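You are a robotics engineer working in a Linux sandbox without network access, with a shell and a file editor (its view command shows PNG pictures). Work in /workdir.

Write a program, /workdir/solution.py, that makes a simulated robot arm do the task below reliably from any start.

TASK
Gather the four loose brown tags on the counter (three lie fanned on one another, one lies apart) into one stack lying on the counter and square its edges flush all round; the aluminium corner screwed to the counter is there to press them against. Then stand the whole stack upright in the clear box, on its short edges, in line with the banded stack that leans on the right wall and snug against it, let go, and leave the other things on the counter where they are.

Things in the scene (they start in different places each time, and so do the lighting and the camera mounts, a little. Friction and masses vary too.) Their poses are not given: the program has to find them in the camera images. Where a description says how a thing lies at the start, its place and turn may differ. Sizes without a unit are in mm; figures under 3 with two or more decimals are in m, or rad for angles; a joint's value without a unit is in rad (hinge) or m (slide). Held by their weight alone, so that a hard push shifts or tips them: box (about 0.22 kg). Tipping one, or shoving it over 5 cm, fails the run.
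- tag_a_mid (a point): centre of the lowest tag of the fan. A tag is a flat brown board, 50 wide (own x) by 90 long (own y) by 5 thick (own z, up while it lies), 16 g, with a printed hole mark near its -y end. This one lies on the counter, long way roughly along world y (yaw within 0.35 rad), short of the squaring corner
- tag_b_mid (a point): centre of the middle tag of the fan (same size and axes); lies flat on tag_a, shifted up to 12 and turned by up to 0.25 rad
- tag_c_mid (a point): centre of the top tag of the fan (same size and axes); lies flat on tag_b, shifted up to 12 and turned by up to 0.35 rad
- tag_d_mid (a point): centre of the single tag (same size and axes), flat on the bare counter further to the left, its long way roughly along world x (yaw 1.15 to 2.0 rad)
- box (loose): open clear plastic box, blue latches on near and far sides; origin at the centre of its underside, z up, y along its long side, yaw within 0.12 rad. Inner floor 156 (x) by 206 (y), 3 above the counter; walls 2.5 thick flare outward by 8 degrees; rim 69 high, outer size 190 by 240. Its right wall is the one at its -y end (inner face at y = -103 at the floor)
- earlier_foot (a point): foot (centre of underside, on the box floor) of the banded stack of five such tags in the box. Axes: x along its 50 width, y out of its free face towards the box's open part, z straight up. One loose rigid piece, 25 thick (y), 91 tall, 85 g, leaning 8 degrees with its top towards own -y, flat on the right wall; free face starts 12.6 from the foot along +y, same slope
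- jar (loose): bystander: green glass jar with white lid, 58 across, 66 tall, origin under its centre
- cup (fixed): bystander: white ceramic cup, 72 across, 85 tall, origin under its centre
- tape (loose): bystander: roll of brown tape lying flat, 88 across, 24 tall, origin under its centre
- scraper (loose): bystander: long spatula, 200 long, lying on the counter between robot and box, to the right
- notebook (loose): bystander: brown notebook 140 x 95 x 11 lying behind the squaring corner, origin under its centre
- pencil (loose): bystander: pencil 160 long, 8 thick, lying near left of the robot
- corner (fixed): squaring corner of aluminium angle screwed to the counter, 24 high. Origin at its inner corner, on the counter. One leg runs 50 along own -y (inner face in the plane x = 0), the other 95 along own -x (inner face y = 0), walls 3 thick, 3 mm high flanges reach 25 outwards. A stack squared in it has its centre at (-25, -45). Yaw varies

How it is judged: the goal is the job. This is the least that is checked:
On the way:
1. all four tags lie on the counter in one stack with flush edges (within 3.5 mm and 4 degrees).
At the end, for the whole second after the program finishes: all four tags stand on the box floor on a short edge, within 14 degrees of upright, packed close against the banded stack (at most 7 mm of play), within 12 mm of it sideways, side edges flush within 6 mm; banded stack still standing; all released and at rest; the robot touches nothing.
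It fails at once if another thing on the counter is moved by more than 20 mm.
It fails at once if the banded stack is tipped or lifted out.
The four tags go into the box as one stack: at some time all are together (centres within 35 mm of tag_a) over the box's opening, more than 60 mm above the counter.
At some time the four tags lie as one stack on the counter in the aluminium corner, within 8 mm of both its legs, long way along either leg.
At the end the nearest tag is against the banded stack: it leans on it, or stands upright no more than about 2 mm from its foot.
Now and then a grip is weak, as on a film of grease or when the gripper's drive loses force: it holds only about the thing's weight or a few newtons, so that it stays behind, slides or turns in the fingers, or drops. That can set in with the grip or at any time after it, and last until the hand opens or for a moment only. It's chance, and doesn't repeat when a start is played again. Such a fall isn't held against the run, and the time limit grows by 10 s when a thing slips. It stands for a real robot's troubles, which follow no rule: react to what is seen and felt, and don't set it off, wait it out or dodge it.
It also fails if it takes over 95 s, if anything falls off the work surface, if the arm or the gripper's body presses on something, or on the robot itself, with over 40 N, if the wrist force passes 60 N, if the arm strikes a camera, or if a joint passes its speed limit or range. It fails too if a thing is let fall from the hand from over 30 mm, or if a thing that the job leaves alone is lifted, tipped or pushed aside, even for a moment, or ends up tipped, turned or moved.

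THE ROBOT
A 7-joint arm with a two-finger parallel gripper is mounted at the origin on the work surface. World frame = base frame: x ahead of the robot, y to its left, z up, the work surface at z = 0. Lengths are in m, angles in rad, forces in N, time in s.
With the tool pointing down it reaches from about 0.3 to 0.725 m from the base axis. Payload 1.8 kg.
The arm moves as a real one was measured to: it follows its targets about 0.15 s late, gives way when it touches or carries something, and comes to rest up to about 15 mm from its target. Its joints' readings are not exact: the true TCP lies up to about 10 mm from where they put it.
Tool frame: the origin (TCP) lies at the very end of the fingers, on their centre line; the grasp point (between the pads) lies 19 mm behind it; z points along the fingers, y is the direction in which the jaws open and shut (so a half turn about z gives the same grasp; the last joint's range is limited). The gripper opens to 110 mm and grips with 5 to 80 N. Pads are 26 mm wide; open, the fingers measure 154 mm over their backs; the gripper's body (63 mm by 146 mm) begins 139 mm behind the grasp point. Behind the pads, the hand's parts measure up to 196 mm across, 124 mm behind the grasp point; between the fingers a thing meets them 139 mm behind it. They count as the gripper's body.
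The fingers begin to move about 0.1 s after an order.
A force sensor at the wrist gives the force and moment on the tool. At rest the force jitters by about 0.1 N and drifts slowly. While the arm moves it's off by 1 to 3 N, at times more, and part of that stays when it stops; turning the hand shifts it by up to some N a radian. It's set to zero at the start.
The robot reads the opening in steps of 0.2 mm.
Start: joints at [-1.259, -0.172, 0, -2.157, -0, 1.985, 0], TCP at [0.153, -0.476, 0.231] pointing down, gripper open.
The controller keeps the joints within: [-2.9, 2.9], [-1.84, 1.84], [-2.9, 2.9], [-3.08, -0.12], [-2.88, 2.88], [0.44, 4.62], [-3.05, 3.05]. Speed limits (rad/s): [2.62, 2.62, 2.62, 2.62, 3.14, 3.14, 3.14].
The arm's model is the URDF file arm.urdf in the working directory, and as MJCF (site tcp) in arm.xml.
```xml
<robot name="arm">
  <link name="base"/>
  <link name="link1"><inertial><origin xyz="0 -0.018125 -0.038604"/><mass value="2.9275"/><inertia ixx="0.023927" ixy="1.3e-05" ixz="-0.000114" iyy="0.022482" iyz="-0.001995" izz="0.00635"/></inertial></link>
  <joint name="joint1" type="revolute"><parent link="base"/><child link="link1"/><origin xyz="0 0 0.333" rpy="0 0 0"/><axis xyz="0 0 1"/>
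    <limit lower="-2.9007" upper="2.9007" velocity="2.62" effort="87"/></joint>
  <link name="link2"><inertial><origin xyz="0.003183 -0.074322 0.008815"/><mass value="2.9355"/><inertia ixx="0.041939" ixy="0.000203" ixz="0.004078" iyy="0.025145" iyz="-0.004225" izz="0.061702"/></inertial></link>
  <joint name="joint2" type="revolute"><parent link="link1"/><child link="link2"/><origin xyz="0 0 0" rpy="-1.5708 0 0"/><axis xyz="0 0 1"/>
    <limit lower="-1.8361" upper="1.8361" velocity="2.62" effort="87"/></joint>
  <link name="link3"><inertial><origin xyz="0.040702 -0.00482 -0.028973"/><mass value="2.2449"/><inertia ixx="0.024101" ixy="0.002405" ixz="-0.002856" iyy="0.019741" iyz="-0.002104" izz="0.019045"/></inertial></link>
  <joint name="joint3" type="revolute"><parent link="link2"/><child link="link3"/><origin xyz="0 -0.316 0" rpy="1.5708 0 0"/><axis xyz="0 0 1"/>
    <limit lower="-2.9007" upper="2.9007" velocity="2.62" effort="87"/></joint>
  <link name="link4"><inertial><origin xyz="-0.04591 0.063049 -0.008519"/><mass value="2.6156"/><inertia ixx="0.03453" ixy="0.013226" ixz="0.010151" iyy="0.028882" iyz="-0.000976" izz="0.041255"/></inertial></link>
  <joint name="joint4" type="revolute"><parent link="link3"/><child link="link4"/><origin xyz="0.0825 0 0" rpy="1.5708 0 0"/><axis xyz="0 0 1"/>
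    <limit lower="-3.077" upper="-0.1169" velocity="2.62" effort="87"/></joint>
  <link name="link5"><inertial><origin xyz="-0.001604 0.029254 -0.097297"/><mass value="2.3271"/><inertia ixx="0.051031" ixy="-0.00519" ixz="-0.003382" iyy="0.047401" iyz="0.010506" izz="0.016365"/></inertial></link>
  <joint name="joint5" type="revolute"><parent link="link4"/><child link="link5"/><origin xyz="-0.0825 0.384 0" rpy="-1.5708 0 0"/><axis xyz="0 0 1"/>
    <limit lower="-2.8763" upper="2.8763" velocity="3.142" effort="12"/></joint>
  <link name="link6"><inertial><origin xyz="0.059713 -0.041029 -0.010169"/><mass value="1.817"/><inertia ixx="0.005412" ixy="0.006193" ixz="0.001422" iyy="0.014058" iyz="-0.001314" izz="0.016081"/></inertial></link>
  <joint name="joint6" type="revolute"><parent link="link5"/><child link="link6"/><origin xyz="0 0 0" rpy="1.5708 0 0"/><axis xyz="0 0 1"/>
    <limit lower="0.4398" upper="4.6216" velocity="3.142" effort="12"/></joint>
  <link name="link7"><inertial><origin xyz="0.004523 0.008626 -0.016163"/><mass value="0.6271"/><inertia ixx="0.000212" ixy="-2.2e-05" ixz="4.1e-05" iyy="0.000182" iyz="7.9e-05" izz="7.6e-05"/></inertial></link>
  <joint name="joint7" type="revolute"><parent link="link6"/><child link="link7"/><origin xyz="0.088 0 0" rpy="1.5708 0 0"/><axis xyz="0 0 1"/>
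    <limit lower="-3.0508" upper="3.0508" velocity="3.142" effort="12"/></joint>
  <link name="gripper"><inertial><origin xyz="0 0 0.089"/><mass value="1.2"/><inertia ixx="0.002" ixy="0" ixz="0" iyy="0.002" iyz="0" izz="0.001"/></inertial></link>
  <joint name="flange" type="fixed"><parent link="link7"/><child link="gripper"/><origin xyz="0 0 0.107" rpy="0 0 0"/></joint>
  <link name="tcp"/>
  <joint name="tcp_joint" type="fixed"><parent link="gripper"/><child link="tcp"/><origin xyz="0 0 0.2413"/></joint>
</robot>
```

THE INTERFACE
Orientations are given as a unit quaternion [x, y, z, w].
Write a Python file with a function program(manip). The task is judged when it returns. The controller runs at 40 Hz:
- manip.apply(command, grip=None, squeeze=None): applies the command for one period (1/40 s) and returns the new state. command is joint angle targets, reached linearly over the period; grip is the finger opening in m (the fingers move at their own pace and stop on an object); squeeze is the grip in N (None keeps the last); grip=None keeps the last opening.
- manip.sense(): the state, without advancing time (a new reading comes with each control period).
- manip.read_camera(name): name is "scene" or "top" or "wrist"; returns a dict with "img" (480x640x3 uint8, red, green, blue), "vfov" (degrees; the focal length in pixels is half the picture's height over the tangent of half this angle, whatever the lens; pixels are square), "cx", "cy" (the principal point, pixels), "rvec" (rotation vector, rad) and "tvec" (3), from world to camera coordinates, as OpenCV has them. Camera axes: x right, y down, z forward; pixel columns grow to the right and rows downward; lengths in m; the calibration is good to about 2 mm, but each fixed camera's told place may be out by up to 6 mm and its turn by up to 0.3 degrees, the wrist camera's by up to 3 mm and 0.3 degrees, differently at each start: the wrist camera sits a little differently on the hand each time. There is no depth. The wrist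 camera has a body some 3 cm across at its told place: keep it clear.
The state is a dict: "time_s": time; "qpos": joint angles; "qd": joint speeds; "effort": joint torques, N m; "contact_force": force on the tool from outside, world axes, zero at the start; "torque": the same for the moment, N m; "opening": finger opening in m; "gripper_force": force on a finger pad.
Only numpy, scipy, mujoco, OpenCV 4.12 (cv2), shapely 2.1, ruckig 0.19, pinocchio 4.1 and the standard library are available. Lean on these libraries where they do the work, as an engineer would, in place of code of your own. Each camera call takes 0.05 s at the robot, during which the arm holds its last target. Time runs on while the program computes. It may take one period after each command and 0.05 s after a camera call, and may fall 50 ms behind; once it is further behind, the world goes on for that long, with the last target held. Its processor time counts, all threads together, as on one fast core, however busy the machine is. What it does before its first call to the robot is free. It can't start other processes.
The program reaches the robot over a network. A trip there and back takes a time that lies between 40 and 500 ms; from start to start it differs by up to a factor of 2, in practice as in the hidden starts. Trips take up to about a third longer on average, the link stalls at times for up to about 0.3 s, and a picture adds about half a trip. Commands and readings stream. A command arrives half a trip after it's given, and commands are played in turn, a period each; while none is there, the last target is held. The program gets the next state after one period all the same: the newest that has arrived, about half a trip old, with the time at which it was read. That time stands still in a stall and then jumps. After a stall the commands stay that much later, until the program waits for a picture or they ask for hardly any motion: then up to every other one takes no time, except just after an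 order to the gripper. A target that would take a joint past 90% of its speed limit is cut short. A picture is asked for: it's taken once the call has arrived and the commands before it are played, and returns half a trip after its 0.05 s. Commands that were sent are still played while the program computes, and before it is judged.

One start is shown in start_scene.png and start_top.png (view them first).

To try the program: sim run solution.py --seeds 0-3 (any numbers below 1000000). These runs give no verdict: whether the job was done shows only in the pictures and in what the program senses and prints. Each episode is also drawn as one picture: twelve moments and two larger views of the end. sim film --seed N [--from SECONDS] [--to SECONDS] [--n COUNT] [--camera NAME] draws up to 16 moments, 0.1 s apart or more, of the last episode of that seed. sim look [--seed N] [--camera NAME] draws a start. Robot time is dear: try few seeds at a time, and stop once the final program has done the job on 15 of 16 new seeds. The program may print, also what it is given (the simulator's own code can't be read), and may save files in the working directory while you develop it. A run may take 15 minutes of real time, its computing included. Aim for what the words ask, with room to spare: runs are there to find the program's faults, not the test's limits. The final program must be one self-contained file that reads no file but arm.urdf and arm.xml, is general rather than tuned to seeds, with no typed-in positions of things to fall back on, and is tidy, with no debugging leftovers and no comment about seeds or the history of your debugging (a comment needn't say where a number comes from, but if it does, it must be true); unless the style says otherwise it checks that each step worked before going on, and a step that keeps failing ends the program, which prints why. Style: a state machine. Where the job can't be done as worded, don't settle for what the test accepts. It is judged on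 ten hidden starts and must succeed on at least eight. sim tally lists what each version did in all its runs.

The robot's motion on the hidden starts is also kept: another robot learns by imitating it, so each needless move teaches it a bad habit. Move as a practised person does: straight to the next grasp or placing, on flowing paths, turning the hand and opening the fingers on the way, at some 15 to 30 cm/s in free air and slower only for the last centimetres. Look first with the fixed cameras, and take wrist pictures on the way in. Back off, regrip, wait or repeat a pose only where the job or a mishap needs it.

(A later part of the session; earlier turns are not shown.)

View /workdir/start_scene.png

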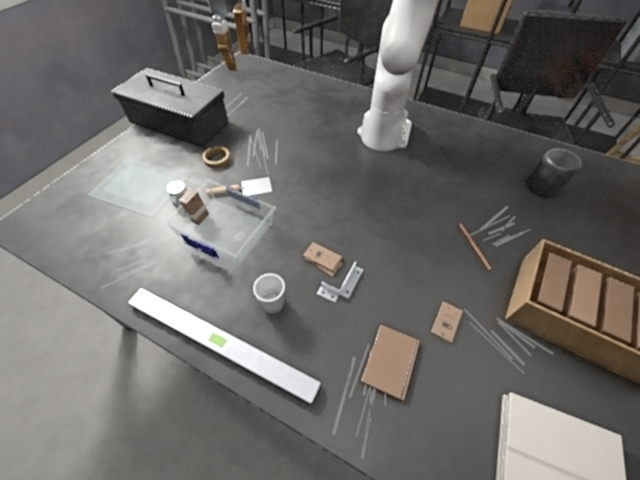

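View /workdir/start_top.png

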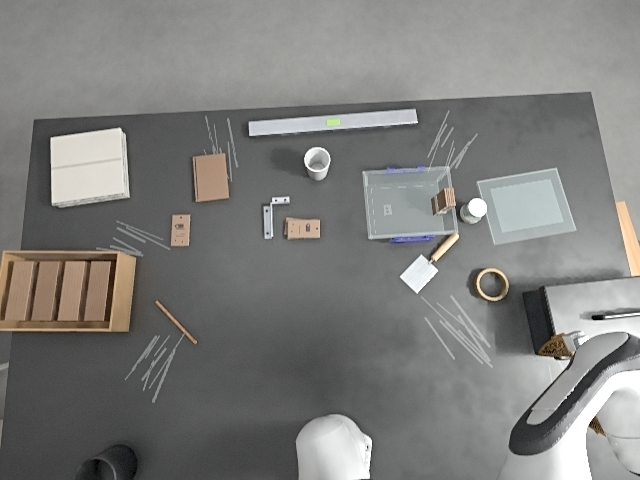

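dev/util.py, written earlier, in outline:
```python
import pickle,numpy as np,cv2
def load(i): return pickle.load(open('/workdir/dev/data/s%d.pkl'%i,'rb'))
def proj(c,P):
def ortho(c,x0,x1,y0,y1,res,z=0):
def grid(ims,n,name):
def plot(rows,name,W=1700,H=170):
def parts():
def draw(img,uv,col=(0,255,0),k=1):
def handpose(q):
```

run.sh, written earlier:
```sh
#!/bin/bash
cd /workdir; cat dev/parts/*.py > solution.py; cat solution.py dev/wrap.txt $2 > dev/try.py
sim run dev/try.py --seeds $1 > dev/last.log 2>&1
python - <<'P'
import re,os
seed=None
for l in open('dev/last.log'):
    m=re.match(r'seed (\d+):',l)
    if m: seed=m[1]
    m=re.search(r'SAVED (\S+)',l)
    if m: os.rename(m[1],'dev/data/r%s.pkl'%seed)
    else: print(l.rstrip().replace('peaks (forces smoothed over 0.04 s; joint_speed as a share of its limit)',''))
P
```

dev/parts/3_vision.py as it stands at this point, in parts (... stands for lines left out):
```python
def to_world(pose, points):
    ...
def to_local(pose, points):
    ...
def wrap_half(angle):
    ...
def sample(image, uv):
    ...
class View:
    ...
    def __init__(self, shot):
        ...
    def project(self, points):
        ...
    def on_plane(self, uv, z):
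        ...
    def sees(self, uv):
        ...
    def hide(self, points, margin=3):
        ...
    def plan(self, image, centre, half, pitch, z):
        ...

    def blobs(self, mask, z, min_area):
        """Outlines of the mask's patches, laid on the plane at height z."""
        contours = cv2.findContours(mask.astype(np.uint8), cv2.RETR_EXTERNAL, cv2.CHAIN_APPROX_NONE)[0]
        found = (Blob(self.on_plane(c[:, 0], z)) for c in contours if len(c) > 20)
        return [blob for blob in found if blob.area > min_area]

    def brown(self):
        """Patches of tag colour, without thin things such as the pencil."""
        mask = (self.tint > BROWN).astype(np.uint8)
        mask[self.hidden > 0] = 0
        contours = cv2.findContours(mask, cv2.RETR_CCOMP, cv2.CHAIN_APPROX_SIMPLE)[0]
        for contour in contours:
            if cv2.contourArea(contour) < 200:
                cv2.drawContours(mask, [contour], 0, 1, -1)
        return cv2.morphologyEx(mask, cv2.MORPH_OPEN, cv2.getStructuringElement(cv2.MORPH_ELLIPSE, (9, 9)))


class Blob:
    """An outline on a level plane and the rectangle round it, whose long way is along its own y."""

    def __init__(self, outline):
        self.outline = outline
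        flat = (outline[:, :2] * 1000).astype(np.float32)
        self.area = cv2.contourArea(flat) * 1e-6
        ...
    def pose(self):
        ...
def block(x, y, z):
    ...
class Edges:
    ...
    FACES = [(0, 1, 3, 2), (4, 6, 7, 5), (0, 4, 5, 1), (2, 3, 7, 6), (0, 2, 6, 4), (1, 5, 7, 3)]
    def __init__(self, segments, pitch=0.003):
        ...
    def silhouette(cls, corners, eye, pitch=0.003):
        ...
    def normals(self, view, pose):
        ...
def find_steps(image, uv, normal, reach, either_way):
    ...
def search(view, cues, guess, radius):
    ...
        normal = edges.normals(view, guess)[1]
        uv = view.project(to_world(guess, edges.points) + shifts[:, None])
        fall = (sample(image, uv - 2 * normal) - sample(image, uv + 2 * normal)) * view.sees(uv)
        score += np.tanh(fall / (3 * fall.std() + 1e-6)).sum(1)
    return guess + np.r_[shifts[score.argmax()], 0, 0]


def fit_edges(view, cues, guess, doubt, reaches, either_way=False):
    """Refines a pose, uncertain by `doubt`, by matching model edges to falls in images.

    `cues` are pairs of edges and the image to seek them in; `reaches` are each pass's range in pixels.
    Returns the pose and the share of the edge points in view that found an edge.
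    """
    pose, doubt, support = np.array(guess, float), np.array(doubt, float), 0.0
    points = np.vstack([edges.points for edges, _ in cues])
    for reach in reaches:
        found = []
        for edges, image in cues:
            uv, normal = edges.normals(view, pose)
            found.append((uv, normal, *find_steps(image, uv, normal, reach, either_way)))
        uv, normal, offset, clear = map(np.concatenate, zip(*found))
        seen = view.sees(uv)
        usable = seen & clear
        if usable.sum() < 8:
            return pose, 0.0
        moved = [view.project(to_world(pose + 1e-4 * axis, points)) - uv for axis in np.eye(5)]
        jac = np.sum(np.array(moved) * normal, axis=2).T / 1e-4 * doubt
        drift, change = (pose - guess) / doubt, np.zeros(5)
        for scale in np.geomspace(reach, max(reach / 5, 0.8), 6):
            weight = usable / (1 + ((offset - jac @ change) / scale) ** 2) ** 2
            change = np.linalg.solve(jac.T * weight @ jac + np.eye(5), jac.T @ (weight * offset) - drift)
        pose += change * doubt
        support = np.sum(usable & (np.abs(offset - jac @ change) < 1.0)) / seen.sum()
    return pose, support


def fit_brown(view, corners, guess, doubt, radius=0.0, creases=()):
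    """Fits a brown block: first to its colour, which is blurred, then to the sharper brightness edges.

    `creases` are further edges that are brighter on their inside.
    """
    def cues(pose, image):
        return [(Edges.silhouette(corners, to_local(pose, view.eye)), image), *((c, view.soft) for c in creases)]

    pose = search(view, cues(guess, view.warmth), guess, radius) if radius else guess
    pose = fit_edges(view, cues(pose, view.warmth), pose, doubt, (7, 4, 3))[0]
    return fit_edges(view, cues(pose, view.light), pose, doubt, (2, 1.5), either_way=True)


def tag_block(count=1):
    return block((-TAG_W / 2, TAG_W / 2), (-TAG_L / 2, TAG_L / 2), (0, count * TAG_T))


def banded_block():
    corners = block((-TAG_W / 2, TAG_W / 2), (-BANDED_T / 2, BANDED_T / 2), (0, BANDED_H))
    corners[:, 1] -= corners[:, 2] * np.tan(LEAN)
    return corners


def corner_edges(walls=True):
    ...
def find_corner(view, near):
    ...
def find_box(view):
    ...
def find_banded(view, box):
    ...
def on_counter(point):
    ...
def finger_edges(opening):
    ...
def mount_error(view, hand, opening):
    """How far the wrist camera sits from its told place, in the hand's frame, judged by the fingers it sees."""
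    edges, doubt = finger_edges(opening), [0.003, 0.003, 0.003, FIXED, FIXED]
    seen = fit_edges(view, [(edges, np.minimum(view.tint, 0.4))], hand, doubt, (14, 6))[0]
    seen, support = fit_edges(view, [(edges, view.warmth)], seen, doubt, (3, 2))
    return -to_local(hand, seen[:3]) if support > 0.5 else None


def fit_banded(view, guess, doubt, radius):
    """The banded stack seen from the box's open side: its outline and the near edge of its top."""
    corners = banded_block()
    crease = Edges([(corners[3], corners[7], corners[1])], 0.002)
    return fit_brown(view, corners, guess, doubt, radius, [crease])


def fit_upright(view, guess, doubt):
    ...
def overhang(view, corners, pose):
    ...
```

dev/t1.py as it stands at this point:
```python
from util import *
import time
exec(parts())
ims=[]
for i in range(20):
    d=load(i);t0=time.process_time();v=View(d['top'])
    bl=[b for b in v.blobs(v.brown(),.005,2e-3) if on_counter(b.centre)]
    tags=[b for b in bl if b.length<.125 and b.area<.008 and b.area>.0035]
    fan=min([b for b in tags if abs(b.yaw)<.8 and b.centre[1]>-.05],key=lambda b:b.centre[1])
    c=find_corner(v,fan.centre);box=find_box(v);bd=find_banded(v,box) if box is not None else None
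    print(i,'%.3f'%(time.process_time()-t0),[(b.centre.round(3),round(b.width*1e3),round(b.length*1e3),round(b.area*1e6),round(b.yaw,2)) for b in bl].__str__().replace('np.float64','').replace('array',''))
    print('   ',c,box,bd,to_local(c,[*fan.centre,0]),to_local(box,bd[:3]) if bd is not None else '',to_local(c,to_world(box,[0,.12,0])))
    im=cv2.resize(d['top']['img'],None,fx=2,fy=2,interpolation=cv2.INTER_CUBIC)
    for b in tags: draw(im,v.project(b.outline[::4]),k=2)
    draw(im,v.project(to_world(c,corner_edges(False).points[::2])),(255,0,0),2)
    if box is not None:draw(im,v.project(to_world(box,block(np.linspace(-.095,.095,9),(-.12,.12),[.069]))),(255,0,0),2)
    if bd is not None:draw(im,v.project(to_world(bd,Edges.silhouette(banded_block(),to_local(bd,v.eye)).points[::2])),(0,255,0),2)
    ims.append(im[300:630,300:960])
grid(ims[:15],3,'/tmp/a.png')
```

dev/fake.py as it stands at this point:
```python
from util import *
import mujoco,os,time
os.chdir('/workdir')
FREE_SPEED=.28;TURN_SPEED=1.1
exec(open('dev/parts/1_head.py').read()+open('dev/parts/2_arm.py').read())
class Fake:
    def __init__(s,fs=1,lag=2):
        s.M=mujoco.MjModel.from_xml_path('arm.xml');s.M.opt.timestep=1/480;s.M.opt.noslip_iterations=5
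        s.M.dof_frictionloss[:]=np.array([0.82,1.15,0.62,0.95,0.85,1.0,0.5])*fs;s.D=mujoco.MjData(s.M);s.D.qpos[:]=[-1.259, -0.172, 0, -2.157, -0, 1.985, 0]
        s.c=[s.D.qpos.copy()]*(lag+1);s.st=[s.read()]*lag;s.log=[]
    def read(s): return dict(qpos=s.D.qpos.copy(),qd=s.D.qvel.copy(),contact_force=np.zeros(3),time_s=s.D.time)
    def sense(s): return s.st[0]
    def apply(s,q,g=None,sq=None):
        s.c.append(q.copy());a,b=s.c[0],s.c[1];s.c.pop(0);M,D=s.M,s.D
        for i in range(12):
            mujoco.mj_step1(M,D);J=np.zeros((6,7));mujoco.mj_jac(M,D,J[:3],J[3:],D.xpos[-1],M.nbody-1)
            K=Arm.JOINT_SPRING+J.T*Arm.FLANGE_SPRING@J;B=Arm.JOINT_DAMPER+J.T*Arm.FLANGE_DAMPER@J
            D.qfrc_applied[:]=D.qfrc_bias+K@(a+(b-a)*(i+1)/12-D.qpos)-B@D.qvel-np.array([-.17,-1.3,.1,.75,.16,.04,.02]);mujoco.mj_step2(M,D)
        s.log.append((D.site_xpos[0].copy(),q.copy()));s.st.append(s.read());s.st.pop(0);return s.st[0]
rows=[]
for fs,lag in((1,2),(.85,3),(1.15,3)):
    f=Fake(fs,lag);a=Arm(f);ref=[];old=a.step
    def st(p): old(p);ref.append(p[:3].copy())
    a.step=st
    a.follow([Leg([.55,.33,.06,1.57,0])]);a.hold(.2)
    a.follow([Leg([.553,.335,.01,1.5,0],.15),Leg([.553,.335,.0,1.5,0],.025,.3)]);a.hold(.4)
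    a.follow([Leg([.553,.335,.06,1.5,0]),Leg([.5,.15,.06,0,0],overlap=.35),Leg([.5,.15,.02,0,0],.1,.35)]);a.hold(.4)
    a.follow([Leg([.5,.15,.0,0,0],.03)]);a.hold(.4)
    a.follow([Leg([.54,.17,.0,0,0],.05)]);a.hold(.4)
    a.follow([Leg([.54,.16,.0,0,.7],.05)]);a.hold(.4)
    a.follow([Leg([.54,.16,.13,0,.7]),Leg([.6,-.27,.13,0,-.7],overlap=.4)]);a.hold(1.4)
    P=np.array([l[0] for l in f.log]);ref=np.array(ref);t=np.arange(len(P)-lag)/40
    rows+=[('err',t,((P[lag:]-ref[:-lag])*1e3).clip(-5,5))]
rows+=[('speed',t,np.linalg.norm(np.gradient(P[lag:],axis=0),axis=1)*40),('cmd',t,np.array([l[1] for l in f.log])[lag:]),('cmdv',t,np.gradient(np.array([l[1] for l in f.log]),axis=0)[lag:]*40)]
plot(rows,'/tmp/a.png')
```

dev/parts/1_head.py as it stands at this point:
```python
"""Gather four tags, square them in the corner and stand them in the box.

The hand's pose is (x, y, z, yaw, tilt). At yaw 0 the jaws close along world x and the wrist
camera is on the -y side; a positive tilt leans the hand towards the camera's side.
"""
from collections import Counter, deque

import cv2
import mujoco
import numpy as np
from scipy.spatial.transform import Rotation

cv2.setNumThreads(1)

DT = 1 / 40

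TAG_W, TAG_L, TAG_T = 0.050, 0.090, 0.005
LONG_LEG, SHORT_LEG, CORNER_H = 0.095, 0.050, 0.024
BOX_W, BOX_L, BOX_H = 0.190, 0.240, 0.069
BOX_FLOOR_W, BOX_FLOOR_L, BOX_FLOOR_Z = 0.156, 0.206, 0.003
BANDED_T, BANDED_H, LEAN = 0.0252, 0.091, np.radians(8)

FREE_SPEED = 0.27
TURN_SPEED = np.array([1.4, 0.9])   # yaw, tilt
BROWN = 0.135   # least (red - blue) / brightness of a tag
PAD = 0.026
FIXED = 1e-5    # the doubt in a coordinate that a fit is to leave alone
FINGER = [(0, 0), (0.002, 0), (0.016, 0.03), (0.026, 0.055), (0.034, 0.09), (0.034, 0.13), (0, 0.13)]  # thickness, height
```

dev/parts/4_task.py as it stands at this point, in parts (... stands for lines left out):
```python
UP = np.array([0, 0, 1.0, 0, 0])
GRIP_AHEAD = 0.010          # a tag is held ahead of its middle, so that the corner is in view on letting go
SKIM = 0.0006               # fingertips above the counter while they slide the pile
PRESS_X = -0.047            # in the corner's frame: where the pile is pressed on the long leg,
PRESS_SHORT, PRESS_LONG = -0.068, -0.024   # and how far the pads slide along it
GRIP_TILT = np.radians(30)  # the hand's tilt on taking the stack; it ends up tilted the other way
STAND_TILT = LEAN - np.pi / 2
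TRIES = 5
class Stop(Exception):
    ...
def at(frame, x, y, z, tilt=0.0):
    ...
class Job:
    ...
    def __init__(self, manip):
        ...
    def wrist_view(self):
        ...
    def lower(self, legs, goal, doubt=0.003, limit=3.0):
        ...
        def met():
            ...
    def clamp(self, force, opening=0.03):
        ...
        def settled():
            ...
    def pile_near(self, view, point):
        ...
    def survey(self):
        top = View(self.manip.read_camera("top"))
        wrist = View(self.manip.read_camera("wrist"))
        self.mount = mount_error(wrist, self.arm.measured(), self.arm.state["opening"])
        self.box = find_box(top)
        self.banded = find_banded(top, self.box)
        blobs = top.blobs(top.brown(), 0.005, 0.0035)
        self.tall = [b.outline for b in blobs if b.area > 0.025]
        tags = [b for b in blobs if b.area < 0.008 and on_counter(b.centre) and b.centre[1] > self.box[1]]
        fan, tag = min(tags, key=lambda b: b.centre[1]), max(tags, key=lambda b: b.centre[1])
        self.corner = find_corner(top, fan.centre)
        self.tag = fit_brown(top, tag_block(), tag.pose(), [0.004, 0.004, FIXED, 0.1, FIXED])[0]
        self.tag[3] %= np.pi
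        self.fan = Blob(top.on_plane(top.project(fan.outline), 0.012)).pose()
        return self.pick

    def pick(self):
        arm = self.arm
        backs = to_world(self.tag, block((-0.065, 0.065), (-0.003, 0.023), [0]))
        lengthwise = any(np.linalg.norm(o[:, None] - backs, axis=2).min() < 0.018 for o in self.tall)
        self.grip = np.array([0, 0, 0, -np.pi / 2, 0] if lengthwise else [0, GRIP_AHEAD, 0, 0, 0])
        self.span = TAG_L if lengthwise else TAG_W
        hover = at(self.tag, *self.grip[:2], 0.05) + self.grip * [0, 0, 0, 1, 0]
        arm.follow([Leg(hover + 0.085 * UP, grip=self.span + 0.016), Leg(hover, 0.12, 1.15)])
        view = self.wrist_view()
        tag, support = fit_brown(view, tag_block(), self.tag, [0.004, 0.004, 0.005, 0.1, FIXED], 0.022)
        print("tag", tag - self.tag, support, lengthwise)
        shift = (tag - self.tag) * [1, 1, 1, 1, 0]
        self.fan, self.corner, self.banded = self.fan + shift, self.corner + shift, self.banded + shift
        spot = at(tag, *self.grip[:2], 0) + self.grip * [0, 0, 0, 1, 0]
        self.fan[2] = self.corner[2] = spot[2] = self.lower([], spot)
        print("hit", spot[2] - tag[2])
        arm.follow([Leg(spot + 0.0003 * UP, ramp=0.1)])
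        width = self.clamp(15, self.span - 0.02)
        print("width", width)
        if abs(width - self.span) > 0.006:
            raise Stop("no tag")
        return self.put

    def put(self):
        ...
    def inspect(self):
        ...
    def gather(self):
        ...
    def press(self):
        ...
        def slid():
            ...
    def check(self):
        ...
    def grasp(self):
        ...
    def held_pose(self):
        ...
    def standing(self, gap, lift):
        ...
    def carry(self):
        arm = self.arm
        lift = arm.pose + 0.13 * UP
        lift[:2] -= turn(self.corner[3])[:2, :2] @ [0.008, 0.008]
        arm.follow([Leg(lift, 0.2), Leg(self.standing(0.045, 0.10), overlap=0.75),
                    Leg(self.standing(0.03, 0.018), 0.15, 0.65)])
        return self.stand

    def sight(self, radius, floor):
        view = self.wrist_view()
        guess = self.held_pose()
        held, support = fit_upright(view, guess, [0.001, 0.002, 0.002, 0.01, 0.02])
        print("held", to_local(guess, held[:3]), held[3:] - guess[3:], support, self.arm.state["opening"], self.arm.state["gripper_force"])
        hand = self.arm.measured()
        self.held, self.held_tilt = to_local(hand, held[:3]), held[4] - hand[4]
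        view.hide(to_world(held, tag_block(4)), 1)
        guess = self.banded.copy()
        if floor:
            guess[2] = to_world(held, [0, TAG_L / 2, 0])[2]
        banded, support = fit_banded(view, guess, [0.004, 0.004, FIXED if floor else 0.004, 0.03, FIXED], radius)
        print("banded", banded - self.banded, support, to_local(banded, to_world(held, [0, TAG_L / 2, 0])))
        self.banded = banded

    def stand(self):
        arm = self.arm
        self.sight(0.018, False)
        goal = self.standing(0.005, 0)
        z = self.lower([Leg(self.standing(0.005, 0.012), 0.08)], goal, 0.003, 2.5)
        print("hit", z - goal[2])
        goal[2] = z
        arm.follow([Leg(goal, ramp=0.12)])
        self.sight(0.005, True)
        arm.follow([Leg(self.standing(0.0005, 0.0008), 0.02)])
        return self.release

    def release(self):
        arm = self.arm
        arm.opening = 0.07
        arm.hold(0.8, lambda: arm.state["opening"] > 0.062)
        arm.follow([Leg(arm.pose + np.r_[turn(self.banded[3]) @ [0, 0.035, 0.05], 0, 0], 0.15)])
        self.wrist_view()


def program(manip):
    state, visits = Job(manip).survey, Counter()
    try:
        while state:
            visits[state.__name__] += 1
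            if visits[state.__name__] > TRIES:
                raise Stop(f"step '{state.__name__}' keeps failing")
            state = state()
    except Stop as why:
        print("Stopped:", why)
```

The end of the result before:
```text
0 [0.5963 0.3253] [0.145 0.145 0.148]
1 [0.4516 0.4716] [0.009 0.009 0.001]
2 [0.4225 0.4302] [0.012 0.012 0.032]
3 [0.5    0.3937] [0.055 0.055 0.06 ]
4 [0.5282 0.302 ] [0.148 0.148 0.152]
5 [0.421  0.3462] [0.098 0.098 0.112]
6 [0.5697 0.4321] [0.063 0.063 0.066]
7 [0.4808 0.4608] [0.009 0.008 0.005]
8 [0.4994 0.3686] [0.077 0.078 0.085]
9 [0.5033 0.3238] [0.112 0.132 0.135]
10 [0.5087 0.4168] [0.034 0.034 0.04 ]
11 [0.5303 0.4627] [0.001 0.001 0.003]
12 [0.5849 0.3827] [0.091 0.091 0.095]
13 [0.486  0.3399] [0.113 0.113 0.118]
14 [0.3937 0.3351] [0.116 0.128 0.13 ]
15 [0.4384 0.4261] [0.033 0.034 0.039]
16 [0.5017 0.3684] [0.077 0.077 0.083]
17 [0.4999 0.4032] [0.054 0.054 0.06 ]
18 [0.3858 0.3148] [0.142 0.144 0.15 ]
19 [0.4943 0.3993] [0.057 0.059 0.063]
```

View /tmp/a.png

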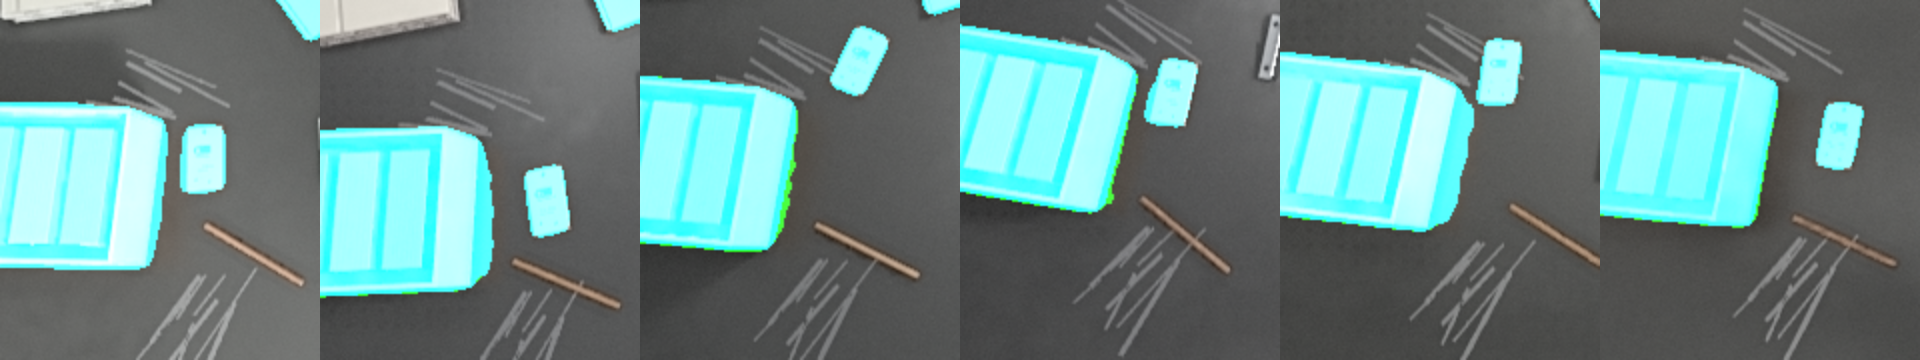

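```bash
cd /workdir/dev; python - <<'E'
from util import *
exec(parts())
for i in range(20):
    top=View(load(i)['top']);m=top.brown();bl=[b for b in top.blobs(m,.005,.0035) if b.area<.008 and on_counter(b.centre) and b.centre[1]>0]
    w=[np.percentile(sample(top.warmth,top.project(to_world(b.pose(),block(np.linspace(-.018,.018,5),np.linspace(-.038,.038,9),[.005])))[None]),[15,50]) for b in bl]
    g=block(np.linspace(.33,.5,12),[.5,.51,.52],[0]);uv=top.project(g)[None]
    print(i,np.round(w).ravel(),sample(top.warmth,uv).reshape(-1,3).max(0).round(),sample(top.tint,uv).max().round(2),np.median(top.light).round())
E
```

```text
0 [38. 43. 33. 36.] [13. 15. 17.] 0.2 123.0
1 [36. 39. 44. 49.] [25. 13. 14.] 0.2 110.0
2 [39. 42. 40. 44.] [12. 13. 14.] 0.17 122.0
3 [37. 41. 39. 44.] [11. 12. 26.] 0.24 113.0
4 [39. 43. 38. 42.] [11. 11. 23.] 0.24 120.0
5 [40. 45. 36. 39.] [13. 14. 22.] 0.23 117.0
6 [36. 41. 36. 40.] [12. 12. 21.] 0.23 87.0
7 [36. 41. 37. 41.] [11. 12. 22.] 0.24 110.0
8 [34. 39. 41. 45.] [12. 12. 24.] 0.24 92.0
9 [35. 38. 40. 45.] [11. 11. 13.] 0.21 116.0
10 [35. 40. 37. 42.] [12. 12. 18.] 0.19 125.0
11 [42. 46. 39. 43.] [16. 17. 26.] 0.27 108.0
12 [46. 51. 42. 46.] [12. 11. 13.] 0.16 122.0
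13 [34. 38. 39. 42.] [ 9. 10. 10.] 0.12 104.0
14 [36. 40. 40. 46.] [10. 11. 11.] 0.16 110.0
15 [31. 35. 35. 38.] [7. 8. 9.] 0.12 113.0
16 [44. 48. 42. 47.] [12. 14. 38.] 0.3 138.0
17 [37. 42. 34. 38.] [ 9. 10. 11.] 0.13 121.0
18 [37. 42. 41. 45.] [10. 12. 13.] 0.19 111.0
19 [39. 41. 35. 39.] [10. 11. 11.] 0.13 125.0
```

```bash
cd /workdir/dev; python - <<'E'
p='parts/3_vision.py';s=open(p).read()
a=s.index("    def brown(self)");b=s.index("class Blob")
s=s[:a]+'''    def brown(self):
        """Patches of tag colour, without faint reflections and without thin things such as the pencil."""
        warm = cv2.morphologyEx(self.warmth, cv2.MORPH_CLOSE, np.ones((5, 5))) > 20
        mask = (warm & (self.tint > BROWN) & (self.hidden == 0)).astype(np.uint8)
        for contour in cv2.findContours(mask, cv2.RETR_CCOMP, cv2.CHAIN_APPROX_SIMPLE)[0]:
            if cv2.contourArea(contour) < 200:
                cv2.drawContours(mask, [contour], 0, 1, -1)
        return cv2.morphologyEx(mask, cv2.MORPH_OPEN, cv2.getStructuringElement(cv2.MORPH_ELLIPSE, (7, 7)))


'''+s[b:]
s=s.replace('''def banded_block():
    corners = block((-TAG_W / 2, TAG_W / 2), (-BANDED_T / 2, BANDED_T / 2), (0, BANDED_H))''','''def leaning_block(count=5):
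    """Tags that stand on a floor and lean on one another, about the middle of their foot."""
    half = count * TAG_T / np.cos(LEAN) / 2
    corners = block((-TAG_W / 2, TAG_W / 2), (-half, half), (0, LEANING_H))''')
s=s.replace("banded_block()","leaning_block()").replace("BANDED_H","LEANING_H")
s=s.replace('''def fit_banded(view, guess, doubt, radius):
    """The banded stack seen from the box's open side: its outline and the near edge of its top."""
    corners = leaning_block()''','''def fit_leaning(view, count, guess, doubt, radius):
    """A leaning stack seen from the box's open side: its outline and the near edge of its top."""
    corners = leaning_block(count)''')
s=s.replace("def fit_edges(view, cues, guess, doubt, reaches, either_way=False):","def fit_edges(view, cues, guess, doubt, reaches, either_way=False, start=None):")
s=s.replace("pose, doubt, support = np.array(guess, float), np.array","pose, doubt, support = np.array(guess if start is None else start, float), np.array")
s=s.replace('''    pose = search(view, cues(guess, view.warmth), guess, radius) if radius else guess
    pose = fit_edges(view, cues(pose, view.warmth), pose, doubt, (7, 4, 3))[0]
    return fit_edges(view, cues(pose, view.light), pose, doubt, (2, 1.5), either_way=True)''','''    guess = search(view, cues(guess, view.warmth), guess, radius) if radius else guess
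    pose = fit_edges(view, cues(guess, view.warmth), guess, doubt, (7, 4, 3))[0]
    return fit_edges(view, cues(pose, view.light), guess, doubt, (2, 1.5), either_way=True, start=pose)''')
open(p,'w').write(s)
p='parts/1_head.py';s=open(p).read()
s=s.replace("BANDED_T, BANDED_H, LEAN = 0.0252, 0.091, np.radians(8)","BANDED_T, LEANING_H, LEAN = 0.0252, 0.0896, np.radians(8)")
s=s.replace("from scipy.spatial.transform import Rotation\n","from scipy.spatial.transform import Rotation\nfrom shapely import MultiPoint\n")
open(p,'w').write(s)
p='parts/4_task.py';s=open(p).read()
s=s.replace("self.tall = [b.outline for b in blobs if b.area > 0.025]","self.tall = [MultiPoint(b.outline[:, :2]).convex_hull for b in blobs if b.area > 0.025]")
s=s.replace("any(np.linalg.norm(o[:, None] - backs, axis=2).min() < 0.018 for o in self.tall)","any(t.distance(MultiPoint(backs[:, :2])) < 0.016 for t in self.tall)")
s=s.replace("blobs = top.blobs(top.brown(), 0.005, 0.0035)","blobs = top.blobs(top.brown(), 0.005, 0.003)")
a=s.index("    def sight(");b=s.index("def program")
s=s[:a]+'''    def stand(self):
        arm = self.arm
        view = self.wrist_view()
        guess, hand = self.held_pose(), arm.measured()
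        held, support = fit_upright(view, guess, [0.0005, 0.0005, 0.0003, 0.01, 0.01])
        print("held", to_local(guess, held[:3]), held[3:] - guess[3:], support, arm.state["opening"], arm.state["gripper_force"])
        self.held, self.held_tilt = to_local(hand, held[:3]), held[4] - hand[4]
        view.hide(to_world(held, tag_block(4)), 1)
        banded, support = fit_leaning(view, 5, self.banded, [0.004, 0.004, 0.004, 0.03, FIXED], 0.018)
        print("banded", banded - self.banded, support, to_local(banded, to_world(held, [0, TAG_L / 2, 0])))
        self.banded = banded
        goal = self.standing(0.004, 0)
        z = self.lower([Leg(self.standing(0.004, 0.012), 0.08)], goal, 0.003, 2.5)
        print("hit", z - goal[2])
        ray = to_world(banded, [0, 0, LEANING_H]) - view.eye
        self.banded[:3] += ray * (z - goal[2]) / ray[2]
        arm.follow([Leg(self.standing(0.0005, 0.0008), 0.03, ramp=0.2)])
        return self.release

    def release(self):
        arm = self.arm
        arm.opening = 0.07
        arm.hold(0.8, lambda: arm.state["opening"] > 0.062)
        arm.follow([Leg(arm.pose + np.r_[turn(self.banded[3]) @ [0, 0.035, 0.05], 0, 0], 0.15)])
        return self.verify

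    def verify(self):
        view = self.wrist_view()
        snug = (BANDED_T + 4 * TAG_T / np.cos(LEAN)) / 2
        guess = at(self.banded, 0, snug, 0)
        view.hide(to_world(self.banded, leaning_block()[[0, 1, 3, 4, 5, 7]] + [0, 0, 0]) , 0) if False else None
        stack, support = fit_leaning(view, 4, guess, [0.003, 0.003, 0.001, 0.03, 0.03], 0.004)
        view.hide(to_world(stack, leaning_block(4)), 2)
        guess = self.banded.copy()
        guess[2] = stack[2]
        banded, support2 = fit_leaning(view, 5, guess, [0.003, 0.003, FIXED, 0.02, FIXED], 0.004)
        print("end", to_local(banded, to_world(stack, leaning_block(4)[[0, 1]])) - leaning_block()[[2, 3]], stack[4], support, support2, banded - self.banded)


'''+s[b:]
s=s.replace("        view.hide(to_world(self.banded, leaning_block()[[0, 1, 3, 4, 5, 7]] + [0, 0, 0]) , 0) if False else None\n","")
s=s.replace('print("end", to_local(banded, to_world(stack, leaning_block(4)[[0, 1]])) - leaning_block()[[2, 3]],','print("end", (to_local(banded, to_world(stack, leaning_block(4)[[0, 1]])) - leaning_block()[[2, 3]]).ravel(),')
open(p,'w').write(s)
E
sed -i 's/banded_block/leaning_block/g' t1.py t2.py; python t1.py | grep -v '^  ' | cut -c1-330; ./run.sh 4-9
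```

```text
0 0.084 [(([ 0.204, -0.592]), 68, 81, 3314, (0.23)), (([ 0.383, -0.301]), 27, 106, 2394, (0.4)), (([0.502, 0.157]), 60, 100, 5174, (0.25)), (([0.596, 0.325]), 51, 93, 4201, (1.49)), (([ 0.611, -0.335]), 46, 67, 2141, (0.95))]
1 0.035 [(([ 0.2  , -0.576]), 66, 81, 3412, (0.26)), (([0.317, 0.397]), 17, 156, 2169, (-0.55)), (([ 0.404, -0.271]), 27, 101, 2258, (0.63)), (([0.438, 0.187]), 60, 99, 5031, (-0.03)), (([0.451, 0.471]), 57, 96, 4986, (-1.54)), (([ 0.421, -0.431]), 94, 101, 7259, (0.56)), (([ 0.551, -0.251]), 54, 71, 2660, (0.94)), (([0.702, 0.3
2 0.035 [(([0.307, 0.406]), 16, 156, 2054, (-0.48)), (([ 0.211, -0.6  ]), 67, 86, 3165, (0.14)), (([0.423, 0.43 ]), 54, 94, 4485, (-1.45)), (([ 0.465, -0.265]), 28, 108, 2566, (0.52)), (([0.519, 0.178]), 61, 102, 5294, (0.04)), (([ 0.673, -0.211]), 45, 72, 2194, (1.16))]
3 0.033 [(([ 0.202, -0.601]), 66, 81, 3057, (0.1)), (([ 0.433, -0.281]), 27, 99, 2210, (0.73)), (([0.5  , 0.393]), 53, 94, 4443, (1.56)), (([0.524, 0.133]), 65, 107, 5790, (0.16)), (([ 0.558, -0.298]), 51, 72, 2554, (0.84)), (([0.728, 0.297]), 98, 147, 13530, (-1.27))]
4 0.032 [(([ 0.198, -0.586]), 53, 79, 2575, (0.6)), (([ 0.417, -0.313]), 27, 102, 2382, (0.84)), (([0.524, 0.132]), 60, 107, 5530, (0.32)), (([0.528, 0.302]), 54, 93, 4430, (1.49))]
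5 0.032 [(([ 0.203, -0.595]), 64, 91, 3242, (0.06)), (([0.421, 0.346]), 53, 94, 4485, (-1.57)), (([ 0.417, -0.254]), 25, 104, 2201, (0.84)), (([ 0.426, -0.434]), 94, 100, 4069, (0.66)), (([0.563, 0.103]), 60, 95, 4848, (0.32)), (([ 0.583, -0.279]), 53, 75, 2688, (0.95)), (([0.737, 0.267]), 95, 145, 13010, (-1.2))]
6 0.032 [(([ 0.191, -0.597]), 65, 84, 2715, (0.37)), (([ 0.293, -0.324]), 26, 106, 2285, (0.55)), (([0.593, 0.058]), 61, 99, 5214, (0.1)), (([0.57 , 0.432]), 53, 92, 4445, (1.19)), (([0.724, 0.32 ]), 97, 145, 13284, (-1.2))]
7 0.031 [(([ 0.204, -0.598]), 62, 82, 2911, (0.44)), (([ 0.318, -0.434]), 27, 106, 2381, (0.44)), (([0.481, 0.459]), 55, 94, 4490, (1.51)), (([ 0.605, -0.39 ]), 49, 69, 2336, (0.94)), (([0.535, 0.233]), 66, 102, 5645, (-0.05))]
8 0.034 [(([ 0.201, -0.611]), 71, 100, 3728, (-0.1)), (([ 0.433, -0.281]), 27, 99, 2225, (0.72)), (([0.498, 0.368]), 52, 91, 4282, (1.49)), (([0.517, 0.119]), 62, 103, 5463, (0.12)), (([ 0.588, -0.278]), 52, 68, 2466, (0.88)), (([0.729, 0.297]), 98, 145, 13436, (-1.27))]
9 0.033 [(([ 0.209, -0.585]), 60, 80, 2826, (0.35)), (([ 0.405, -0.3  ]), 27, 103, 2348, (0.8)), (([0.504, 0.323]), 52, 93, 4348, (-1.38)), (([0.517, 0.139]), 65, 99, 5633, (0.26)), (([ 0.639, -0.349]), 53, 82, 2972, (0.86)), (([0.733, 0.272]), 97, 146, 13176, (-1.18))]
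10 0.031 [(([ 0.194, -0.591]), 57, 79, 2583, (0.48)), (([ 0.426, -0.282]), 27, 104, 2337, (0.55)), (([0.509, 0.416]), 54, 93, 4520, (1.13)), (([0.62 , 0.084]), 72, 104, 5913, (0.27)), (([0.724, 0.299]), 98, 145, 13204, (-1.38))]
11 0.034 [(([ 0.196, -0.589]), 59, 78, 2688, (0.38)), (([0.303, 0.351]), 16, 149, 2019, (-0.49)), (([ 0.424, -0.283]), 28, 106, 2513, (0.7)), (([0.404, 0.196]), 63, 108, 5792, (-0.16)), (([0.531, 0.462]), 55, 95, 4609, (1.56)), (([ 0.585, -0.167]), 41, 69, 2098, (1.23)), (([0.693, 0.319]), 98, 147, 13611, (-0.95))]
12 0.034 [(([ 0.202, -0.591]), 67, 91, 3429, (-0.02)), (([ 0.367, -0.388]), 94, 99, 7098, (0.21)), (([0.463, 0.078]), 60, 96, 5374, (-0.1)), (([ 0.438, -0.283]), 26, 104, 2248, (0.95)), (([0.585, 0.383]), 55, 96, 4684, (-1.41)), (([ 0.66 , -0.328]), 51, 79, 2872, (0.9)), (([0.727, 0.302]), 99, 148, 13801, (-1.27))]
13 0.035 [(([ 0.204, -0.592]), 60, 75, 2510, (-0.06)), (([ 0.439, -0.312]), 26, 104, 2300, (0.9)), (([0.486, 0.34 ]), 52, 92, 4294, (1.16)), (([0.559, 0.137]), 59, 98, 5064, (0.21)), (([ 0.631, -0.364]), 51, 72, 2449, (1.01)), (([0.732, 0.305]), 98, 148, 13563, (-1.02))]
14 0.034 [(([ 0.2  , -0.595]), 64, 79, 2656, (-0.1)), (([ 0.419, -0.289]), 26, 103, 2280, (0.65)), (([0.394, 0.335]), 52, 89, 4295, (-1.53)), (([0.517, 0.035]), 62, 98, 5253, (0.14)), (([ 0.65 , -0.294]), 53, 78, 2951, (0.93)), (([0.743, 0.281]), 99, 148, 13831, (-1.06))]
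15 0.032 [(([ 0.206, -0.588]), 59, 73, 2662, (0.2)), (([0.438, 0.426]), 52, 91, 4151, (1.49)), (([0.535, 0.111]), 66, 94, 5549, (-0.15)), (([0.731, 0.291]), 98, 147, 13452, (-1.07))]
16 0.032 [(([ 0.194, -0.59 ]), 64, 78, 3002, (0.33)), (([ 0.398, -0.43 ]), 95, 99, 7086, (0.46)), (([ 0.431, -0.285]), 27, 106, 2369, (0.71)), (([0.537, 0.122]), 64, 106, 5956, (0.13)), (([0.501, 0.368]), 55, 95, 4656, (-1.34)), (([ 0.58 , -0.295]), 50, 72, 2480, (1.01)), (([0.723, 0.294]), 100, 149, 13761, (-1.26))]
17 0.032 [(([ 0.19 , -0.593]), 70, 86, 3117, (0.04)), (([ 0.428, -0.273]), 25, 103, 2168, (0.74)), (([0.519, 0.144]), 60, 96, 5259, (0.02)), (([0.501, 0.403]), 52, 92, 4252, (1.49)), (([0.72 , 0.305]), 95, 142, 12539, (-1.29))]
18 0.033 [(([ 0.2  , -0.578]), 62, 75, 2789, (0.25)), (([ 0.312, -0.362]), 25, 100, 2010, (0.58)), (([0.385, 0.314]), 52, 93, 4350, (-1.47)), (([ 0.443, -0.427]), 94, 96, 7004, (0.77)), (([0.528, 0.043]), 62, 100, 5256, (0.27)), (([ 0.582, -0.353]), 52, 80, 2833, (0.75)), (([0.716, 0.255]), 99, 148, 13681, (-1.18))]
19 0.031 [(([ 0.203, -0.581]), 58, 74, 2578, (0.36)), (([ 0.412, -0.309]), 26, 104, 2326, (0.72)), (([0.458, 0.201]), 66, 101, 5586, (0.3)), (([0.496, 0.398]), 52, 92, 4332, (-1.56))]
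seed 4: ran (24.09 s, 0.05 s of it while the program computed)
  : {'wrist_N': 8.33, 'joint_speed': 0.44}
  printed:
      4.2 tag [ 0.0103 -0.0006  0.001   0.0221 -0.    ] 1.0 False
      5.6 hit 0.0004081811666591463
      6.2 width 0.047596
      8.3 hit 0.0003141459946895825 0.047596
      8.7 corner [-0.0026  0.0007  0.0003  0.0187  0.    ] 0.9420289855072463
      8.7 pile [-0.0748 -0.0792  0.    ] 0.2209579247358751 0.05912817330032061 0.10780667371103854
      9.9 hit -0.0002599280690247334
     10.6 width 0.049389
     11.4 carried 0.048737 10.862453258239384 [-0.2385  0.3865  0.017 ]
     12.3 pressed [-0.0492 -0.072   0.0008] 0.049552 [ 1.1823 -7.2872  0.0345]
     13.3 in corner [-0.0272 -0.0688  0.0009] 0.049389 [-2.236  -1.8687  2.831 ]
     13.7 stack [0.0008 0.0016] [ 0.0028 -0.0183] 0.8269230769230769 0.0
     15.0 stack [-0.0295 -0.0494 -0.0031] -0.014534789910792836 0.7788461538461539 0.0005229716566320313
     16.1 hit -0.001582607644518735
     16.8 width 0.047922
     19.9 held [-0.0004  0.0002  0.0004] [ 0.0184 -0.0177] 0.9824561403508771 0.047922 29.987872897067597
     19.9 banded [ 0.0018 -0.0032 -0.0028  0.007   0.    ] 0.7857142857142857 [-0.0022  0.0444  0.0186]
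     21.0 hit 0.0006998917197245935
     22.6 end [ 0.001   0.0005 -0.      0.001   0.0003 -0.0001] 0.0031409882387379486 0.9534883720930233 1.0 [ 0.0001 -0.0005 -0.0009  0.0057 -0.    ]
seed 5: ran (24.42 s, 0.05 s of it while the program computed)
  : {'wrist_N': 8.08, 'joint_speed': 0.41}
  printed:
      4.5 tag [ 0.007  -0.0006  0.0006  0.0132 -0.    ] 1.0 False
      5.7 hit 0.0004728326363936158
      6.2 width 0.047596
      8.5 hit 0.000655965788642951 0.047596
      8.9 corner [-0.0026 -0.0015  0.0001  0.0166 -0.    ] 0.9402985074626866
      8.9 pile [-0.0756 -0.0851 -0.    ] 0.26245596449786424 0.06251477863178767 0.1028569025970105
     10.0 hit 0.0003883826731073789
     10.7 width 0.049552
     11.6 carried 0.048737 12.069641996531573 [ 0.5025 -0.2626  0.1337]
     12.5 pressed [-0.0489 -0.0716  0.0007] 0.049552 [ 0.5412 -8.236   0.8908]
     13.4 in corner [-0.0258 -0.0677  0.0012] 0.049552 [-1.3809 -1.6209  1.1707]
     13.8 stack [0.0004 0.0012] [ 0.0002 -0.0149] 0.8269230769230769 0.0006566771387668892
     15.1 stack [-0.0286 -0.0501 -0.002 ] -0.02430834581848567 0.7596153846153846 0.0005174019405227962
     16.4 hit -0.0026844994675236837
     17.1 width 0.048085
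     20.2 held [-0.0006  0.0004  0.0011] [ 0.0137 -0.0257] 0.8706896551724138 0.048085 30.000589853523252
     20.2 banded [ 0.0027 -0.0049 -0.0019  0.0119  0.    ] 0.9315068493150684 [-0.0028  0.0464  0.0174]
     21.3 hit 0.0025183166354824094
     22.9 end [ 0.0009  0.0011 -0.0001  0.0011  0.0001 -0.0003] 0.011167096796871459 0.9457364341085271 0.7105263157894737 [ 0.     -0.0006 -0.0005 -0.0019 -0.    ]
seed 6: ran (30.47 s, 0.11 s of it while the program computed)
  : {'wrist_N': 17.57, 'joint_speed': 0.42}
  printed:
      4.8 tag [ 0.012  -0.0005  0.0025  0.0139 -0.    ] 1.0 False
      6.2 hit -0.00050258760123987
      6.7 width 0.047596
      9.4 hit -0.0001588231115205868 0.047596
      9.8 corner [-0.0062 -0.0018  0.0001  0.0095  0.    ] 0.9565217391304348
      9.8 pile [-0.061 -0.099  0.   ] 0.16159350824647095 0.06623997261941161 0.10616085448925092
     11.1 hit -0.00045022931146254924
     11.9 width 0.049715
     12.8 carried 0.0489 14.967315900271728 [-0.6922 -0.685   0.3294]
     14.0 pressed [-0.0501 -0.071   0.0008] 0.049715 [-2.0938 -9.4969  1.2739]
     15.1 in corner [-0.0307 -0.066   0.0011] 0.049552 [-0.099  -0.2238 -0.0731]
     15.5 stack [-0.      0.0041] [ 0.0007 -0.008 ] 0.9230769230769231 0.0009036940707118648
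     15.5 pile [-0.0259 -0.0464  0.    ] -0.005586401786671205 0.05356571329781168 0.09923088636311499
     16.6 hit 0.0004687878357022557
     17.1 width 0.056561
     17.1 carried 0.056561 0.2704200893640518 [ 0.7555 -0.2238  0.8385]
     18.2 pressed [-0.0276 -0.0717  0.0005] 0.049552 [-0.5409 -9.2098  1.0397]
     18.7 in corner [-0.027  -0.0636  0.0004] 0.049552 [-2.6994 -5.0945  1.9399]
     19.1 stack [0.     0.0006] [ 0.0011 -0.0043] 0.8461538461538461 0.000453584493739229
     20.5 stack [-0.0278 -0.0505 -0.0011] -0.015615164715715446 0.7980769230769231 0.0005074257482705512
     21.2 hit 0.01825367421317903
     21.9 width 0.040098
     25.1 held [0.0003 0.0002 0.0004] [-0.0008 -0.0047] 0.0 0.039935 0.0
     25.1 banded [-0.0058 -0.0013 -0.0019  0.0096  0.    ] 0.8840579710144928 [0.0066 0.0424 0.0189]
     27.0 hit -0.011830946506161538
     28.9 end [-0.0028  0.0017  0.0001 -0.0028  0.0026  0.0002] -0.010053479937840995 0.6201550387596899 0.6451612903225806 [0.0017 0.0002 0.0004 0.0009 0.    ]
seed 7: ran (31.67 s, 0.11 s of it while the program computed)
  : {'wrist_N': 12.46, 'joint_speed': 0.55}
  printed:
      4.7 tag [ 0.0119  0.002   0.002   0.023  -0.    ] 1.0 True
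      5.9 hit 0.000854277710690369
      6.4 width 0.087531
      8.8 hit 0.0008488609133661257 0.087531
     11.2 corner [-0.0042 -0.0022 -0.      0.0044  0.    ] 0.8850574712643678
     11.2 pile [-0.0736 -0.0833  0.    ] 0.008670260012287039 0.06539989814274527 0.10506296173059204
     12.7 hit -0.001003984942794166
     13.6 width 0.049552
     14.5 carried 0.0489 13.66808979104051 [-0.3323 -0.4198 -0.7366]
     15.8 pressed [-0.051  -0.0719  0.0006] 0.050041 [ -2.3287 -11.6623   3.0749]
     17.0 in corner [-0.0305 -0.0661  0.0008] 0.049552 [-0.8751 -0.4668  0.3659]
     17.4 stack [0.0005 0.0077] [ 0.0001 -0.0061] 0.9134615384615384 0.0004514609058853615
     17.4 pile [-0.0259 -0.05    0.    ] -0.00798487912179597 0.053376735007989895 0.10025922119804176
     18.4 hit 0.0003160317933927348
     19.1 width 0.049552
     19.3 carried 0.049389 6.288659471392748 [-0.2467 -0.4003  0.2882]
     19.8 pressed [-0.0272 -0.0716  0.0008] 0.049878 [ 0.305  -0.4993 -0.1166]
     20.1 in corner [-0.0242 -0.065   0.0002] 0.051671 [-0.8935  0.0875  0.67  ]
     20.5 stack [0.0006 0.0034] [-0.0003  0.0324] 0.9326923076923077 0.00045452109131628114
     21.8 stack [-0.0281 -0.0519 -0.0029] 0.026904897143412647 0.7596153846153846 0.0005129440015125742
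     22.9 hit -0.0034812159349312385
     23.5 width 0.047596
     27.2 held [0.0001 0.0006 0.0006] [ 0.0163 -0.0536] 0.8648648648648649 0.047433 29.999466944846063
     27.2 banded [-0.0059 -0.0052 -0.0024  0.0024  0.    ] 0.8513513513513513 [0.0056 0.045  0.0177]
     28.4 hit 0.0009718885609123068
     30.1 end [ 0.0012  0.001  -0.0001  0.0017  0.0005 -0.0001] 0.005529163234585974 0.9922480620155039 0.7 [ 0.0004 -0.0011 -0.0009 -0.0107  0.    ]
seed 8: ran (29.15 s, 0.05 s of it while the program computed)
  : {'wrist_N': 8.37, 'joint_speed': 0.5}
  printed:
      4.4 tag [ 0.0054  0.0005  0.0011  0.014  -0.    ] 1.0 False
      5.8 hit 0.0002753819312790026
      6.4 width 0.047596
      8.7 hit 0.0005900961808199406 0.046129
      9.1 corner [-0.0035 -0.      0.0004  0.0102  0.    ] 0.9672131147540983
      9.1 pile [-0.0778 -0.09    0.    ] 0.1750973821007916 0.06238743232951899 0.10578518371076089
     10.4 hit -0.00105013581122967
     11.0 width 0.056724000000000004
     12.0 carried 0.048737 11.88394584642083 [-0.0162  0.4752  0.004 ]
     13.2 pressed [-0.0474 -0.0717  0.0013] 0.049552 [ 0.9845 -7.0411  0.0512]
     14.3 in corner [-0.0311 -0.0664  0.0011] 0.049552 [-0.4315  0.549   0.2461]
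     14.7 stack [-0.0001  0.0062] [ 0.0004 -0.0026] 0.9711538461538461 0.0004524115069144583
     14.7 pile [-0.0255 -0.0484  0.    ] 0.0044607365660319295 0.05357345844198136 0.10037392441986054
     15.9 hit 9.628467343281155e-05
     16.6 width 0.049552
     16.7 carried 0.049226 8.00216516290675 [-1.4108  0.5299  1.9054]
     17.5 pressed [-0.0264 -0.0716  0.001 ] 0.049552 [-0.6405 -8.0155  1.274 ]
     17.9 in corner [-0.0259 -0.0645  0.0009] 0.049552 [-1.8492 -5.628   1.3459]
     18.3 stack [-0.0002  0.0006] [ 0.0012 -0.0044] 0.8461538461538461 0.00045545261079733975
     19.7 stack [-0.0277 -0.0504 -0.0007] -0.011595064783580598 0.8076923076923077 0.0005150996868378522
     21.0 hit -0.004756066948950708
     21.7 width 0.047596
     24.8 held [-0.0004  0.0002  0.0006] [0.0043 0.0356] 0.5739130434782609 0.047596 30.00446578187166
     24.8 banded [ 0.      0.     -0.0025  0.0132  0.    ] 0.835820895522388 [0.0001 0.0438 0.0188]
     25.7 hit 0.002535403843510753
     27.5 end [ 0.0015  0.0033 -0.0002  0.0016  0.0016 -0.0005] 0.01960170373488993 1.0 0.6666666666666666 [ 0.0005 -0.0025 -0.0016  0.0004  0.    ]
seed 9: ran (24.55 s, 0.06 s of it while the program computed)
  : {'wrist_N': 9.28, 'joint_speed': 0.49}
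  printed:
      4.3 tag [-0.0002 -0.0047  0.0009  0.0191 -0.    ] 1.0 False
      5.4 hit 0.0003915196748014016
      6.0 width 0.047596
      8.3 hit 0.0005312944663399682 0.047596
      8.7 corner [-0.0037  0.0006  0.0002  0.0148  0.    ] 0.9298245614035088
      8.7 pile [-0.0759 -0.0955  0.    ] 0.2299722431133129 0.059836956789795614 0.10122112648814743
      9.8 hit -9.912145839443501e-05
     10.5 width 0.049552
     11.5 carried 0.048737 12.32706878748104 [-0.3713 -1.237   0.0052]
     12.3 pressed [-0.0495 -0.0719  0.0007] 0.049552 [-0.6527 -8.9041  1.4601]
     13.3 in corner [-0.0286 -0.0679  0.0013] 0.049552 [-1.2164 -2.3251 -0.5613]
     13.7 stack [-0.0001 -0.    ] [ 0.0016 -0.0096] 0.7884615384615384 0.0013660798488523739
     15.1 stack [-0.0284 -0.0496 -0.0031] -0.012521380506056674 0.9038461538461539 0.001556769231758415
     16.2 hit -0.0013808352122779517
     16.8 width 0.047922
     20.0 held [-0.0002  0.0003  0.0008] [ 0.0141 -0.0215] 0.9912280701754386 0.047922 30.00468333401841
     20.0 banded [ 0.0004 -0.0006 -0.0015  0.0078  0.    ] 0.8695652173913043 [-0.0003  0.0419  0.0171]
     21.3 hit 0.0007163350874025282
     23.0 end [ 0.0016  0.0023 -0.0001  0.0017  0.0016 -0.0002] 0.008371668489703705 0.9302325581395349 0.6140350877192983 [ 0.0001 -0.0017 -0.0004  0.0026  0.    ]
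seed 4 drawn, picture: /workdir/pics/film_37_4.png
seed 5 drawn, picture: /workdir/pics/film_37_5.png
seed 6 drawn, picture: /workdir/pics/film_37_6.png
seed 7 drawn, picture: /workdir/pics/film_37_7.png
seed 8 drawn, picture: /workdir/pics/film_37_8.png
seed 9 drawn, picture: /workdir/pics/film_37_9.png
6 run
```

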